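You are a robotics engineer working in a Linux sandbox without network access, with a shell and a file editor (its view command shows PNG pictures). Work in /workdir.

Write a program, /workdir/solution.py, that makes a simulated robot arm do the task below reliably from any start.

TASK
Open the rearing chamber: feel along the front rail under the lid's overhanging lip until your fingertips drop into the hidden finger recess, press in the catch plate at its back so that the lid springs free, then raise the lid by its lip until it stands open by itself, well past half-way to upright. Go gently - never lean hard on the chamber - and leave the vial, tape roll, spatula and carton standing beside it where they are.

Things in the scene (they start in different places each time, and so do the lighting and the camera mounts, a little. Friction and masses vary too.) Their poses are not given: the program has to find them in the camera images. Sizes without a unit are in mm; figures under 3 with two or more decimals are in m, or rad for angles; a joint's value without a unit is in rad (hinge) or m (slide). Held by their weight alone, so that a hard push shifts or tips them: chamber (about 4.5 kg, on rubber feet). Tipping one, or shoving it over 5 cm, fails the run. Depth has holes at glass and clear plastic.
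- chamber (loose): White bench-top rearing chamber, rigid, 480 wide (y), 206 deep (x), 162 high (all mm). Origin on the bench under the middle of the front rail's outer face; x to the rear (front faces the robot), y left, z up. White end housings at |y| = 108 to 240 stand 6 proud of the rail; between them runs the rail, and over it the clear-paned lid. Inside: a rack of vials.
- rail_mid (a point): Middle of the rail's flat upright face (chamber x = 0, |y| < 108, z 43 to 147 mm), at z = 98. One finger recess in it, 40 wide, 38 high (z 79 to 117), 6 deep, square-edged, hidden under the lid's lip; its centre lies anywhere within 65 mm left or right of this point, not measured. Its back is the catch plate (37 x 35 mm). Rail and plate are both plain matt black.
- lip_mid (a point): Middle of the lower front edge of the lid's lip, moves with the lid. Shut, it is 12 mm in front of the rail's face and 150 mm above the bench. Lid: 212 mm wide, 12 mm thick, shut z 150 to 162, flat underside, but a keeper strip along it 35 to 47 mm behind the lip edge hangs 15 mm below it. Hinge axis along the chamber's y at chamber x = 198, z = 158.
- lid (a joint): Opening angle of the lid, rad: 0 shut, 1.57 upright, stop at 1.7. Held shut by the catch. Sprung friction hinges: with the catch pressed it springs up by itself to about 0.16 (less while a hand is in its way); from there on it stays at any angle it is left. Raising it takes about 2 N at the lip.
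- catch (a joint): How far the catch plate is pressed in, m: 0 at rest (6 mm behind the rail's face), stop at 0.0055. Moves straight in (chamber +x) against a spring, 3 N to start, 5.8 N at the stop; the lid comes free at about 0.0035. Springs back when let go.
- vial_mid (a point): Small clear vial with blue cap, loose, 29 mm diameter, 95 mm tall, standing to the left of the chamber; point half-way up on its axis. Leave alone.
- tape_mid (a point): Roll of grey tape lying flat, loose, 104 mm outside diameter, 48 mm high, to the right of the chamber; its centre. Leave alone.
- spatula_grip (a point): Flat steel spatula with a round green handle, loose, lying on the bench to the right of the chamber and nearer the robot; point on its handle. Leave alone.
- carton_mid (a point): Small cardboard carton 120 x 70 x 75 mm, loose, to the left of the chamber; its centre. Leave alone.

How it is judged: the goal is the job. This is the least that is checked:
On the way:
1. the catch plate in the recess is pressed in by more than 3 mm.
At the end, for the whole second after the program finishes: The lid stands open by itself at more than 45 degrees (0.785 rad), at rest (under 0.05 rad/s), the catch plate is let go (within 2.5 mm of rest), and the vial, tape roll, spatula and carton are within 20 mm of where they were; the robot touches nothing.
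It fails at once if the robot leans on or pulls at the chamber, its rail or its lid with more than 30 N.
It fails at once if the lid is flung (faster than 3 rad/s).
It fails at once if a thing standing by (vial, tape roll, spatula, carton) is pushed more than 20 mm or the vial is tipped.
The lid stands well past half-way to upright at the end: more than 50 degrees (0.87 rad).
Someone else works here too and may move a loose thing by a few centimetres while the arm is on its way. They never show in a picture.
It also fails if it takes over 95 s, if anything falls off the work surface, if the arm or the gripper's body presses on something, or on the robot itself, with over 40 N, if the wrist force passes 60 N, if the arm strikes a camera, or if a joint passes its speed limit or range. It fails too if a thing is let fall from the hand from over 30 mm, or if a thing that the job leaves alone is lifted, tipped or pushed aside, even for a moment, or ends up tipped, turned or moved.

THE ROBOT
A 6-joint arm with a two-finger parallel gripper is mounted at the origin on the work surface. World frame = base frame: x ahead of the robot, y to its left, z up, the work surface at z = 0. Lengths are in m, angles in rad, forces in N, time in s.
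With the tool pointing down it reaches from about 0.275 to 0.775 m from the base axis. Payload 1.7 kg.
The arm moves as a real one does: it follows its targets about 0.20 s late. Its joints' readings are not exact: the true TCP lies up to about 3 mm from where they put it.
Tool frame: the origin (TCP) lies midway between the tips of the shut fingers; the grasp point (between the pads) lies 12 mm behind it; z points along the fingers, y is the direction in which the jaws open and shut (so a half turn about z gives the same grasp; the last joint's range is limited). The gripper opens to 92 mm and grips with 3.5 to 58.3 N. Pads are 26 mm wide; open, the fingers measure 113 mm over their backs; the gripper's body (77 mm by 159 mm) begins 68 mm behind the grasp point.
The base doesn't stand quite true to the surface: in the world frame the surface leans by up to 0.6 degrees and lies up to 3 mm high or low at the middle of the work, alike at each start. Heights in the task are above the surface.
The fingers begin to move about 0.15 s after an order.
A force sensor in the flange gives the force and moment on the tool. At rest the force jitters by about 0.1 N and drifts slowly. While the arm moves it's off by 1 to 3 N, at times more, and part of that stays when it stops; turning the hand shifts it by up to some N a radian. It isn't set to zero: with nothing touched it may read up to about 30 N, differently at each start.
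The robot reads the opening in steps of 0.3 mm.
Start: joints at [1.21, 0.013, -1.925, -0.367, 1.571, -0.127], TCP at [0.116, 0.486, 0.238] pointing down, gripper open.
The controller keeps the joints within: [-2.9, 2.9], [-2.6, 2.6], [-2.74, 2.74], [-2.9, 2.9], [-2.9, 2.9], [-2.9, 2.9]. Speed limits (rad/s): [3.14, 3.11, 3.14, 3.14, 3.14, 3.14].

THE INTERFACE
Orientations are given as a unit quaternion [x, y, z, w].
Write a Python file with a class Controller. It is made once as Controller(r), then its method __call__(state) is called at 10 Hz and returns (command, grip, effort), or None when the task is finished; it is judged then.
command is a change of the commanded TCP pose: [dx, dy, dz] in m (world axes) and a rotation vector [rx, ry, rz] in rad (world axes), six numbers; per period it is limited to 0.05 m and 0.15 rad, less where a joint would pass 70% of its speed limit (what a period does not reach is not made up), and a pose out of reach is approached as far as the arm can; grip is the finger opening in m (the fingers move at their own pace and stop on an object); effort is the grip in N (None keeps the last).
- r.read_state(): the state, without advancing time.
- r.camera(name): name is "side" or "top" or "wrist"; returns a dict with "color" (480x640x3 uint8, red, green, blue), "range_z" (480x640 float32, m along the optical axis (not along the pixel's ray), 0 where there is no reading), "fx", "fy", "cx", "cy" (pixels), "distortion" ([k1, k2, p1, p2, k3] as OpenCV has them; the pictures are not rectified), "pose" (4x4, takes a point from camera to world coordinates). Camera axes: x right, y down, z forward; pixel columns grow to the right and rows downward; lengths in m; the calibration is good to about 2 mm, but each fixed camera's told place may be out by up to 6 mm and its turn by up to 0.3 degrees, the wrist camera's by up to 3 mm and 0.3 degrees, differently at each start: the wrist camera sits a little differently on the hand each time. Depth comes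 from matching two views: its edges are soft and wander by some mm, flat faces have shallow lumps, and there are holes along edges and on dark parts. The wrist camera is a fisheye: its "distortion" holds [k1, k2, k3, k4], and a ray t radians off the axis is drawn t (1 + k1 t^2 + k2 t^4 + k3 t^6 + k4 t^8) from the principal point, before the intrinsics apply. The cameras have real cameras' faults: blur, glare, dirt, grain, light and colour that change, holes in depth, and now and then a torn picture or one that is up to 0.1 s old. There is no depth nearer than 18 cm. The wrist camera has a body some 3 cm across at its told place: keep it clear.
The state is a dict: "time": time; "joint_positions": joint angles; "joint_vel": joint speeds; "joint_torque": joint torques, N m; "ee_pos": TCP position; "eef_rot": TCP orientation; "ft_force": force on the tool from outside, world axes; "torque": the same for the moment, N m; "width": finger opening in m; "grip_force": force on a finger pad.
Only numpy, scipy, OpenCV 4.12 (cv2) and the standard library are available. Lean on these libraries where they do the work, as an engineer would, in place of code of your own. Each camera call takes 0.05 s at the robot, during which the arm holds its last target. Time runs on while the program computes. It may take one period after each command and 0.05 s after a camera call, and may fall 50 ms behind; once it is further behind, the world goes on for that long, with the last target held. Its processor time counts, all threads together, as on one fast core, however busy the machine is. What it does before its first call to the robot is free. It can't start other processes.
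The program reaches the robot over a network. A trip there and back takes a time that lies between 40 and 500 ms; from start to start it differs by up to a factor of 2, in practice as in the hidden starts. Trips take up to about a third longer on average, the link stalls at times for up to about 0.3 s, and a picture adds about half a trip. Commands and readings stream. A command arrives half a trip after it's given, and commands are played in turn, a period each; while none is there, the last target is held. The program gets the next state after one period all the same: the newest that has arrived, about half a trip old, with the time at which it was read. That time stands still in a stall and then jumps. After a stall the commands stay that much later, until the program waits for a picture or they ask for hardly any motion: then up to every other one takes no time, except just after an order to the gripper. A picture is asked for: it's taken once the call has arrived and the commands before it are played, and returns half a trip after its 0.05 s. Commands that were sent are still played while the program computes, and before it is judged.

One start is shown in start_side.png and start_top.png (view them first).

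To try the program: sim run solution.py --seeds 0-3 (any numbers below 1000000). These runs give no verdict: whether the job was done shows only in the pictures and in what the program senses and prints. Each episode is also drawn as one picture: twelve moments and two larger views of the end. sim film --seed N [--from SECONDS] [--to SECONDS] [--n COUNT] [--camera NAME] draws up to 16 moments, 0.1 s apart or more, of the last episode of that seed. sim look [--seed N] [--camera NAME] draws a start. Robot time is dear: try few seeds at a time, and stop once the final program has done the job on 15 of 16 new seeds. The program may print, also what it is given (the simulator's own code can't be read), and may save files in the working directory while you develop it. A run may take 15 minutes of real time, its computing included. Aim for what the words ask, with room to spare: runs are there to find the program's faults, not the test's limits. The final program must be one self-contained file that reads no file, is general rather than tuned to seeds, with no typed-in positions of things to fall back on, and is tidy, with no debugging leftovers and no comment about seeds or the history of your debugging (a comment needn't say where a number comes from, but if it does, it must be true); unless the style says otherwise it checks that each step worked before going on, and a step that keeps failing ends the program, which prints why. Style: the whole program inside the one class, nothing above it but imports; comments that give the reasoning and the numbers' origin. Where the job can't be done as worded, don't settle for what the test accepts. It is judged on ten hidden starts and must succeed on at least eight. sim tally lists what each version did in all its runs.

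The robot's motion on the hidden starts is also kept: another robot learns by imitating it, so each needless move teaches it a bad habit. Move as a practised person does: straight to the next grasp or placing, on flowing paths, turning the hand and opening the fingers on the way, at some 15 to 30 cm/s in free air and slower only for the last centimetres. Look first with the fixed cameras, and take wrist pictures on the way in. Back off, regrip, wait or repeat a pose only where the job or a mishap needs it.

View /workdir/start_side.png

View /workdir/start_top.png

```bash
cd /workdir; ls -la; sim --help; sim run --help; sim look --help; sim film --help; nproc; python3 -c "import matplotlib; print(matplotlib.__version__)"
```

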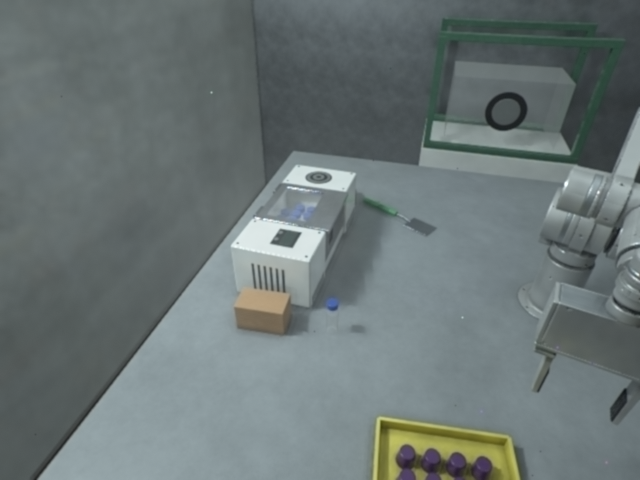

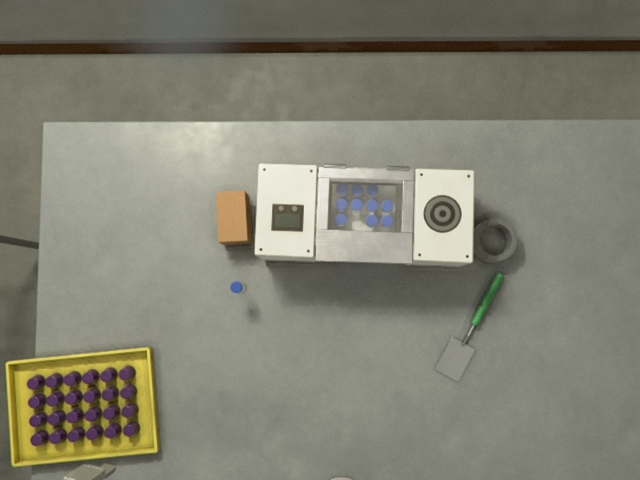

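```text
total 664
drwxr-xr-x  3 agent agent   4096 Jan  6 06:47 .
drwxr-xr-x 23 root  root    4096 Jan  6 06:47 ..
drwxr-xr-x  2 agent agent   4096 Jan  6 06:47 pics
-rw-r--r--  1 agent agent 279449 Jan  1  1970 start_side.png
-rw-r--r--  1 agent agent 381005 Jan  1  1970 start_top.png
usage: sim [-h] {run,look,film,tally} ...

positional arguments:
  {run,look,film,tally}

options:
  -h, --help            show this help message and exit
usage: sim run [-h] [--seeds SEEDS] [--film] program

positional arguments:
  program

options:
  -h, --help     show this help message and exit
  --seeds SEEDS
  --film
usage: sim look [-h] [--seed SEED] [--camera CAMERA]

options:
  -h, --help       show this help message and exit
  --seed SEED
  --camera CAMERA
usage: sim film [-h] [--seed SEED] [--from START] [--to STOP] [--n N]
                [--camera CAMERA]

options:
  -h, --help       show this help message and exit
  --seed SEED
  --from START
  --to STOP
  --n N
  --camera CAMERA
4
Traceback (most recent call last):
  File "<string>", line 1, in <module>
    import matplotlib; print(matplotlib.__version__)
    ^^^^^^^^^^^^^^^^^
ModuleNotFoundError: No module named 'matplotlib'
```

```bash
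cd /workdir; mkdir -p dev; cat > dev/grab.py <<'E'
import numpy as np, pickle, os, glob
class Controller:
    def __init__(s, r):
        s.r=r
    def __call__(s, st):
        d={n:s.r.camera(n) for n in ('top','side','wrist')}
        d['st']=st
        k=int(abs(st['ft_force'][0])*1e4)
        pickle.dump(d,open(f'/workdir/dev/grab_{k}.pkl','wb'))
        print(k,st, s.r.read_state()['time'])
        for n in ('top','side','wrist'):
            print(n,{k:v for k,v in d[n].items() if k not in('color','range_z')})
        return None
E
sim run dev/grab.py --seeds 0-3; ls dev pics
```

```text
seed 0: ran (1.83 s)
  peaks (forces smoothed over 0.04 s; joint_speed as a share of its limit): {'wrist_N': 0.03, 'joint_speed': 0.0}
  printed:
    53947 {'time': 0.0, 'joint_positions': array([ 1.2101861 ,  0.01329004, -1.92598078, -0.36719526,  1.57079988,
           -0.12683508]), 'joint_vel': array([ 1.17162463e-03, -5.11524034e-04, -2.84060150e-03, -9.63596391e-04,
           -1.88148772e-03,  2.68268603e-05]), 'joint_torque': array([ 2.80680083e-02, -1.33995679e+01,  1.54705481e+01, -3.18232668e+00,
           -2.90556773e-03,  6.39376439e-03]), 'ee_pos': array([0.11574044, 0.48615362, 0.23796968]), 'eef_rot': array([ 7.84745539e-01,  6.19817739e-01, -5.48968996e-04,  3.28245490e-04]), 'ft_force': array([  5.39479101,  10.34934696, -17.3339154 ]), 'torque': array([ 0.2709809 , -0.33232104, -0.11273177]), 'grip_force': 0.0, 'width': 0.092018} 0.4917
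    top {'fx': 609.3333333333333, 'fy': 609.3333333333333, 'cx': 327.23333333333335, 'cy': 253.1, 'distortion': array([-0.0038,  0.    ,  0.    ,  0.    ,  0.    ]), 'pose': array([[-7.34387967e-03, -9.94905348e-01,  1.00545595e-01,
             4.81489714e-01],
           [-9.99970922e-01,  7.51324405e-03,  1.30588073e-03,
             1.83952522e-02],
           [-2.05465131e-03, -1.00533081e-01, -9.94931595e-01,
             1.48260315e+00],
           [ 0.00000000e+00,  0.00000000e+00,  0.00000000e+00,
             1.00000000e+00]])}
    side {'fx': 426.15999999999997, 'fy': 426.15999999999997, 'cx': 319.5, 'cy': 239.5, 'distortion': array([-0.05,  0.06,  0.  ,  0.  ,  0.  ]), 'pose': array([[-0.96471229, -0.1580452 ,  0.21059893,  0.37942447],
           [-0.26292335,  0.53509073, -0.80283823,  0.9417427 ],
           [ 0.01419519, -0.82987928, -0.55776238,  0.75168226],
           [ 0.        ,  0.        ,  0.        ,  1.        ]])}
    wrist {'fx': 419.3, 'fy': 419.0, 'cx': 319.5, 'cy': 239.5, 'distortion': array([-0.012,  0.   ,  0.   ,  0.   ]), 'pose': array([[ 0.97264952, -0.22444486, -0.05981152,  0.13115377],
           [-0.23227352, -0.93829491, -0.25622583,  0.55783633],
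           [ 0.00138772,  0.26311056, -0.96476469,  0.40005358],
           [ 0.        ,  0.        ,  0.        ,  1.        ]])}
seed 1: ran (1.74 s)
  peaks (forces smoothed over 0.04 s; joint_speed as a share of its limit): {'wrist_N': 0.03, 'joint_speed': 0.0}
  printed:
    15358 {'time': 0.0, 'joint_positions': array([ 1.2102023 ,  0.01330489, -1.92600337, -0.36721139,  1.57080446,
           -0.12679222]), 'joint_vel': array([-0.00020619,  0.00045974, -0.00254674, -0.00021729,  0.00195254,
            0.00176531]), 'joint_torque': array([ 3.14561363e-02, -1.34200559e+01,  1.54782809e+01, -3.18000639e+00,
            1.43595786e-02,  1.46937514e-02]), 'ee_pos': array([0.11573008, 0.48615181, 0.23795442]), 'eef_rot': array([ 7.84753796e-01,  6.19807274e-01, -5.59273269e-04,  3.31796831e-04]), 'ft_force': array([ 1.53581797, -9.88019588, -4.4701585 ]), 'torque': array([-0.10262301,  0.03808268, -0.10022357]), 'grip_force': 0.0, 'width': 0.092018} 0.4167
    top {'fx': 609.3333333333333, 'fy': 609.3333333333333, 'cx': 327.23333333333335, 'cy': 253.1, 'distortion': array([-0.0038,  0.    ,  0.    ,  0.    ,  0.    ]), 'pose': array([[-0.02042191, -0.99401956,  0.10727559,  0.46306544],
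           [-0.9997739 ,  0.02093937,  0.00369936,  0.02857501],
           [-0.00592352, -0.10717579, -0.99422244,  1.50432485],
           [ 0.        ,  0.        ,  0.        ,  1.        ]])}
    side {'fx': 426.15999999999997, 'fy': 426.15999999999997, 'cx': 319.5, 'cy': 239.5, 'distortion': array([-0.05,  0.06,  0.  ,  0.  ,  0.  ]), 'pose': array([[-0.97144083, -0.11698066,  0.20644183,  0.37861181],
           [-0.2364014 ,  0.55202847, -0.79961175,  0.95635754],
           [-0.02042266, -0.82557864, -0.56391738,  0.76722498],
           [ 0.        ,  0.        ,  0.        ,  1.        ]])}
    wrist {'fx': 419.3, 'fy': 419.0, 'cx': 319.5, 'cy': 239.5, 'distortion': array([-0.012,  0.   ,  0.   ,  0.   ]), 'pose': array([[ 0.97264978, -0.22442104, -0.05989666,  0.13113878],
           [-0.23227263, -0.93823342, -0.25645168,  0.55779541],
           [ 0.00135611,  0.26335003, -0.9646994 ,  0.39991176],
           [ 0.        ,  0.        ,  0.        ,  1.        ]])}
seed 2: ran (1.94 s)
  peaks (forces smoothed over 0.04 s; joint_speed as a share of its limit): {'wrist_N': 0.03, 'joint_speed': 0.0}
  printed:
    4035 {'time': 0.0, 'joint_positions': array([ 1.21022411,  0.01330545, -1.92599295, -0.36719677,  1.57078683,
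           -0.12677922]), 'joint_vel': array([-0.00045465, -0.00078424,  0.00042169,  0.00058451,  0.00098711,
           -0.00143822]), 'joint_torque': array([ 2.81241362e-02, -1.34338282e+01,  1.54699375e+01, -3.18263815e+00,
           -1.48786760e-03, -1.11103803e-02]), 'ee_pos': array([0.11572325, 0.48615315, 0.23795636]), 'eef_rot': array([ 7.84751061e-01,  6.19810735e-01, -5.56757767e-04,  3.40584658e-04]), 'ft_force': array([ -0.40352839,  -3.75357302, -14.87918659]), 'torque': array([ 0.10534372,  0.21404083, -0.05499453]), 'grip_force': 0.0, 'width': 0.092018} 0.6
    top {'fx': 609.3333333333333, 'fy': 609.3333333333333, 'cx': 327.23333333333335, 'cy': 253.1, 'distortion': array([-0.0038,  0.    ,  0.    ,  0.    ,  0.    ]), 'pose': array([[ 0.01211017, -0.9944554 ,  0.10445952,  0.47432286],
           [-0.99975192, -0.01399479, -0.01732764,  0.04502592],
           [ 0.01869345, -0.10422377, -0.99437818,  1.51127535],
           [ 0.        ,  0.        ,  0.        ,  1.        ]])}
    side {'fx': 426.15999999999997, 'fy': 426.15999999999997, 'cx': 319.5, 'cy': 239.5, 'distortion': array([-0.05,  0.06,  0.  ,  0.  ,  0.  ]), 'pose': array([[-0.96470847, -0.15082819,  0.2158435 ,  0.37563577],
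           [-0.26331545,  0.54761487, -0.79421844,  0.95935648],
           [ 0.00159142, -0.82302419, -0.5680041 ,  0.78943223],
           [ 0.        ,  0.        ,  0.        ,  1.        ]])}
    wrist {'fx': 419.3, 'fy': 419.0, 'cx': 319.5, 'cy': 239.5, 'distortion': array([-0.012,  0.   ,  0.   ,  0.   ]), 'pose': array([[ 0.97264953, -0.22445731, -0.05976468,  0.1311647 ],
           [-0.23227339, -0.93832877, -0.2561019 ,  0.55785998],
           [ 0.00140502,  0.26297914, -0.9648005 ,  0.40012939],
           [ 0.        ,  0.        ,  0.        ,  1.        ]])}
seed 3: ran (1.86 s)
  peaks (forces smoothed over 0.04 s; joint_speed as a share of its limit): {'wrist_N': 0.03, 'joint_speed': 0.0}
  printed:
    48891 {'time': 0.0, 'joint_positions': array([ 1.2102084 ,  0.01330253, -1.92600914, -0.36719861,  1.57082627,
           -0.12680076]), 'joint_vel': array([-0.00078278,  0.00110401, -0.00062728,  0.00098112, -0.00061377,
           -0.00097033]), 'joint_torque': array([ 1.50473408e-02, -1.34569669e+01,  1.54664176e+01, -3.16510952e+00,
            5.88494602e-03, -2.09643580e-03]), 'ee_pos': array([0.11572087, 0.48614979, 0.23795022]), 'eef_rot': array([ 7.84749261e-01,  6.19813007e-01, -5.71827839e-04,  3.26623370e-04]), 'ft_force': array([ 4.88916352e+00, -8.03043323e-04,  4.93415651e-01]), 'torque': array([-0.00638263, -0.0627657 , -0.02865425]), 'grip_force': 0.0, 'width': 0.092018} 0.5167
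    top {'fx': 609.3333333333333, 'fy': 609.3333333333333, 'cx': 327.23333333333335, 'cy': 253.1, 'distortion': array([-0.0038,  0.    ,  0.    ,  0.    ,  0.    ]), 'pose': array([[ 0.02337819, -0.99656212,  0.07948203,  0.48840587],
           [-0.99968207, -0.02255197,  0.01127696,  0.02903168],
           [-0.00944571, -0.0797204 , -0.99677251,  1.50992813],
           [ 0.        ,  0.        ,  0.        ,  1.        ]])}
    side {'fx': 426.15999999999997, 'fy': 426.15999999999997, 'cx': 319.5, 'cy': 239.5, 'distortion': array([-0.05,  0.06,  0.  ,  0.  ,  0.  ]), 'pose': array([[-0.96683594, -0.14156389,  0.21257451,  0.35896993],
           [-0.25531613,  0.5146296 , -0.81851698,  0.96559458],
           [ 0.00647532, -0.84564534, -0.53370594,  0.75243155],
           [ 0.        ,  0.        ,  0.        ,  1.        ]])}
    wrist {'fx': 419.3, 'fy': 419.0, 'cx': 319.5, 'cy': 239.5, 'distortion': array([-0.012,  0.   ,  0.   ,  0.   ]), 'pose': array([[ 0.97264948, -0.22445249, -0.05978358,  0.13115959],
           [-0.23227363, -0.93831511, -0.25615174,  0.55784996],
           [ 0.00139806,  0.263032  , -0.9647861 ,  0.40009924],
           [ 0.        ,  0.        ,  0.        ,  1.        ]])}
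4 run
dev:
grab.py
grab_15358.pkl
grab_4035.pkl
grab_48891.pkl
grab_53947.pkl

pics:
```

```bash
cd /workdir; cat > dev/v.py <<'E'
import pickle,numpy as np,cv2
ks=[53947,15358,4035,48891]
rows=[]
for k in ks:
    d=pickle.load(open(f'dev/grab_{k}.pkl','rb'))
    c=d['top']; z=c['range_z']
    v,u=np.mgrid[:480,:640]
    P=np.stack([(u-c['cx'])/c['fx']*z,(v-c['cy'])/c['fy']*z,z],-1)@c['pose'][:3,:3].T+c['pose'][:3,3]
    h=cv2.applyColorMap(np.clip((P[...,2]+.02)/.22*255,0,255).astype('u1'),cv2.COLORMAP_JET);h[z==0]=0
    rows.append(np.hstack([c['color'][...,::-1],h,d['side']['color'][...,::-1]]))
    m=(z>0)&(abs(P[...,2]-.162)<.015)&(P[...,0]>.3)
    print(P[m].mean(0),np.percentile(P[m],[1,99],axis=0))
cv2.imwrite('dev/a.png',np.vstack(rows))
cv2.imwrite('dev/w.png',d['wrist']['color'][...,::-1])
E
python3 dev/v.py
```

View /workdir/dev/a.png

View /workdir/dev/w.png

```text
[ 0.69096426 -0.06801915  0.16208708] [[ 0.55231814 -0.30174975  0.15130706]
 [ 0.84057435  0.16678326  0.1695595 ]]
[0.67292367 0.11490906 0.16190504] [[ 0.53973916 -0.11831221  0.15095728]
 [ 0.81733505  0.34652731  0.16980616]]
[ 0.6737059  -0.0579785   0.16723125] [[ 0.54377316 -0.29375903  0.15273843]
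 [ 0.81573393  0.17476985  0.17496387]]
[ 0.66379357 -0.04893388  0.16692918] [[ 0.5654734  -0.28037295  0.15294031]
 [ 0.77412995  0.18522458  0.17452972]]
```

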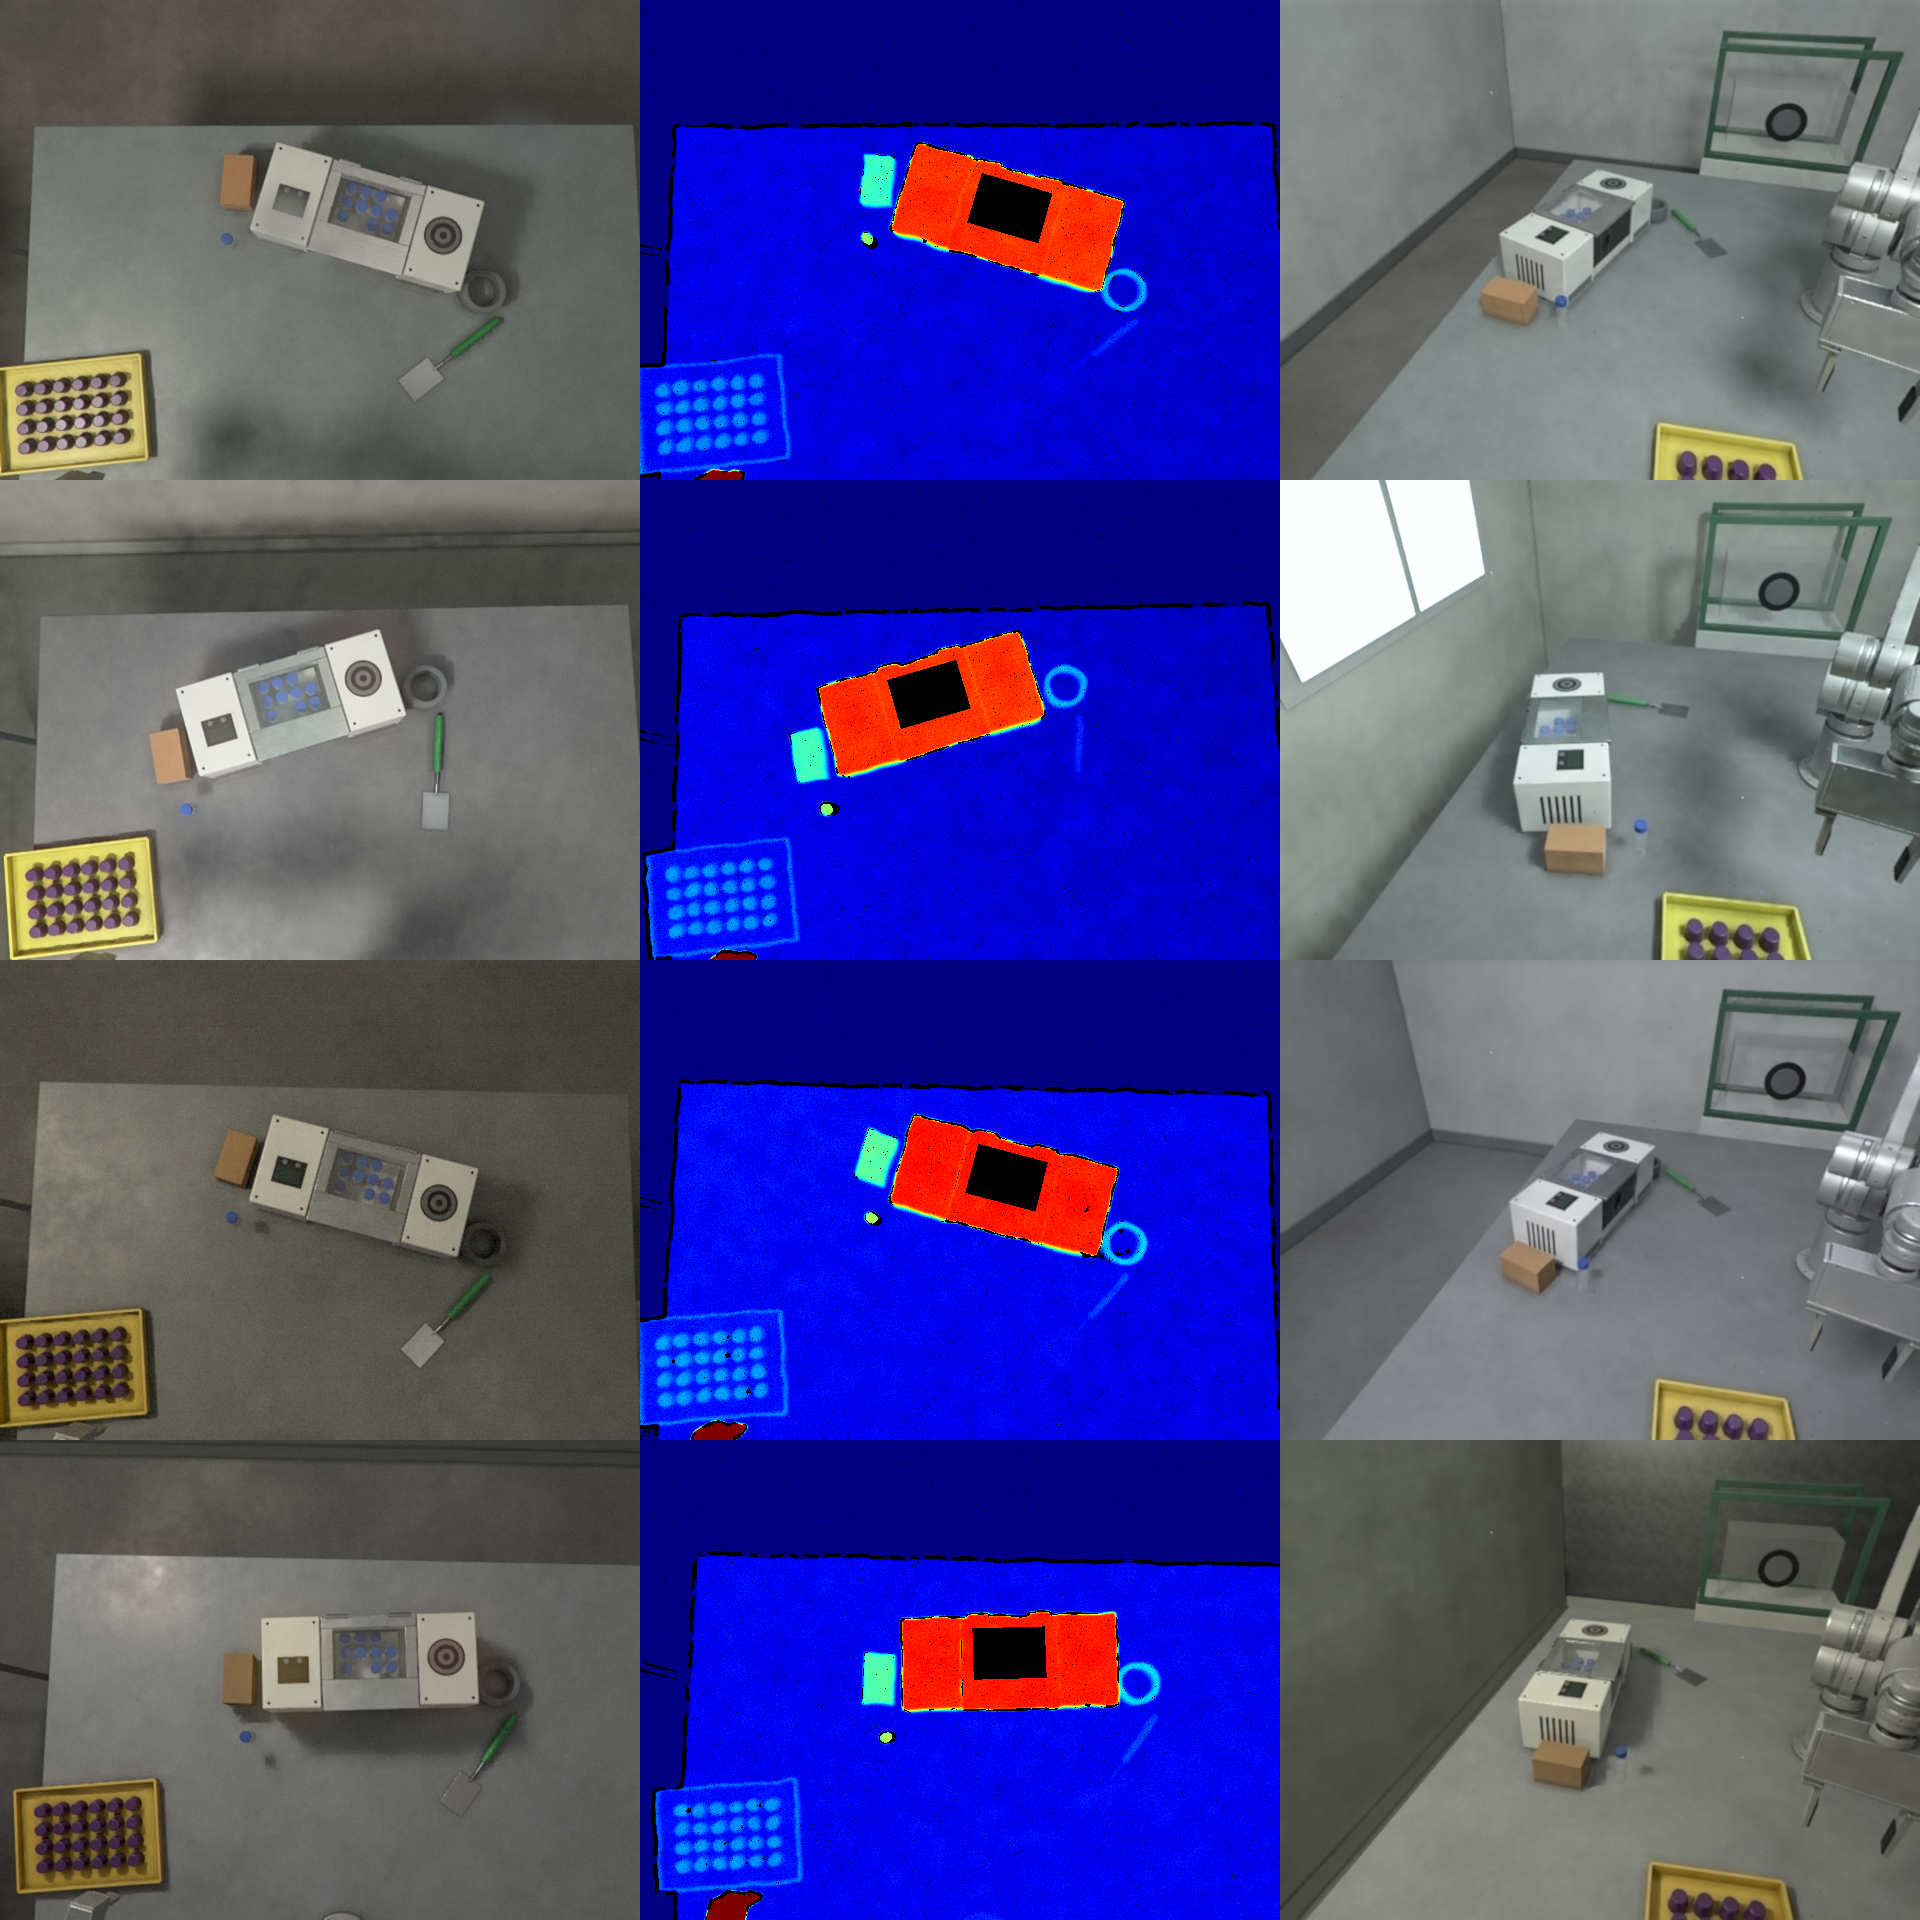

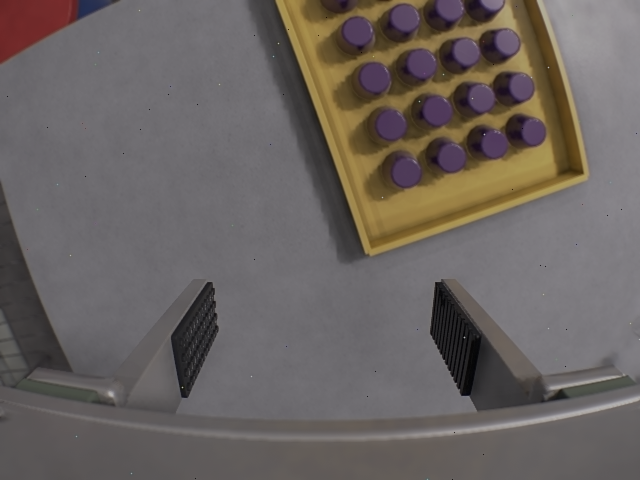

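```bash
cd /workdir; cat > dev/probe.py <<'E'
import numpy as np, pickle, cv2
from scipy.spatial.transform import Rotation as Ro
class Controller:
    def __init__(s, r):
        s.r=r; s.log=[]; s.pics=[]; s.g=s.job(); s.tag=''
    def __call__(s, st):
        s.st=st
        try: c=next(s.g)
        except StopIteration:
            pickle.dump((s.log,s.pics,s.ch),open(f'/workdir/dev/probe_{s.k}.pkl','wb')); print(s.k); return None
        s.log.append(dict(st,p=s.p.copy(),tag=s.tag))
        return c,0.0,20.
    def step(s,p,R=None):
        R=s.R if R is None else R
        c=np.r_[p-s.p,(R*s.R.inv()).as_rotvec()]; s.p=np.array(p); s.R=R; return c
    def find(s):
        c=s.r.camera('top'); z=c['range_z']; s.pics.append(('top',c,s.st))
        v,u=np.mgrid[:480,:640]
        P=np.stack([(u-c['cx'])/c['fx']*z,(v-c['cy'])/c['fy']*z,z],-1)@c['pose'][:3,:3].T+c['pose'][:3,3]
        m=((z>0)&(abs(P[...,2]-.162)<.018)&(P[...,0]>.3)).astype('u1')
        m=cv2.morphologyEx(m,cv2.MORPH_OPEN,np.ones((3,3)))
        n,l,S,_=cv2.connectedComponentsWithStats(m); q=P[l==1+S[1:,4].argmax()]
        (x,y),(a,b),t=cv2.minAreaRect(q[:,:2].astype('f4')*1000)
        t=np.radians(t)+(np.pi/2 if a>b else 0); t=(t+np.pi/2)%np.pi-np.pi/2
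        print('rect',x,y,a,b,t)
        return np.array([x/1e3-.097*np.cos(t),y/1e3-.097*np.sin(t),0]),t
    def go(s,p,R,T,via=None):
        p0,R0=s.p,s.R; w=(R*R0.inv()).as_rotvec(); n=int(T*10)
        via=(p0+p)/2 if via is None else via
        for i in range(1,n+1):
            u=i/n; u=u*u*(3-2*u)
            yield s.step((1-u)**2*p0+2*u*(1-u)*via+u*u*p,Ro.from_rotvec(w*u)*R0)
    def hold(s,n):
        for i in range(n): yield s.step(s.p)
    def snap(s,*names):
        for n in names: s.pics.append((n,s.r.camera(n),s.r.read_state()))
    def job(s):
        s.k=int(abs(s.st['ft_force'][0])*1e4)
        s.p=np.array(s.st['ee_pos']); s.R=Ro.from_quat(s.st['eef_rot'])
        o,t=s.find(); C=Ro.from_euler('z',t); th=np.radians(30)
        R=C*Ro.from_matrix(np.array([[np.sin(th),0,np.cos(th)],[0,-1,0],[np.cos(th),0,-np.sin(th)]]).T)
        s.tag='fly'
        yield from s.go(o+C.apply([-.08,.06,.13]),R,3.5,via=np.array([.45,.35,.28]))
        yield from s.hold(10)
        s.snap('wrist','side'); o,t=s.find(); s.ch=o,t; C=Ro.from_euler('z',t)
        s.tag='near'
        yield from s.go(o+C.apply([-.025,.06,.128-.012]),R,1)
        yield from s.hold(10)
        s.snap('wrist','side')
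        f0=s.st['ft_force']; s.tag='touch'
        for i in range(120):
            f=C.inv().apply(s.st['ft_force']-f0)
            if f[0]<-4: break
            yield s.step(s.p+C.apply([.0003,0,0]))
        s.tag='hold'
        yield from s.hold(15)
        s.snap('wrist')
        s.tag='slide'
        for i in range(40):
            f=C.inv().apply(s.st['ft_force']-f0)
            if np.linalg.norm(f)>18: break
            yield s.step(s.p+C.apply([0,-.0015,0]))
        s.tag='hold2'
        yield from s.hold(10)
        s.tag='back'
        for i in range(20): yield s.step(s.p+C.apply([-.0005,0,0]))
        yield from s.hold(10)
E
sim run dev/probe.py --seeds 0; ls pics
```

```text
seed 0: ran (24.19 s)
  peaks (forces smoothed over 0.04 s; joint_speed as a share of its limit): {'wrist_N': 16.87, 'joint_speed': 0.44}
  printed:
    rect 699.3278198242188 -68.96783447265625 481.3538513183594 212.1190948486328 -0.28214793589817244
    rect 700.3544311523438 -69.22586059570312 482.2281188964844 215.94773864746094 -0.29091040167480564
    53947
seed 0 drawn, picture: /workdir/pics/film_5_0.png
1 run
film_5_0.png
```

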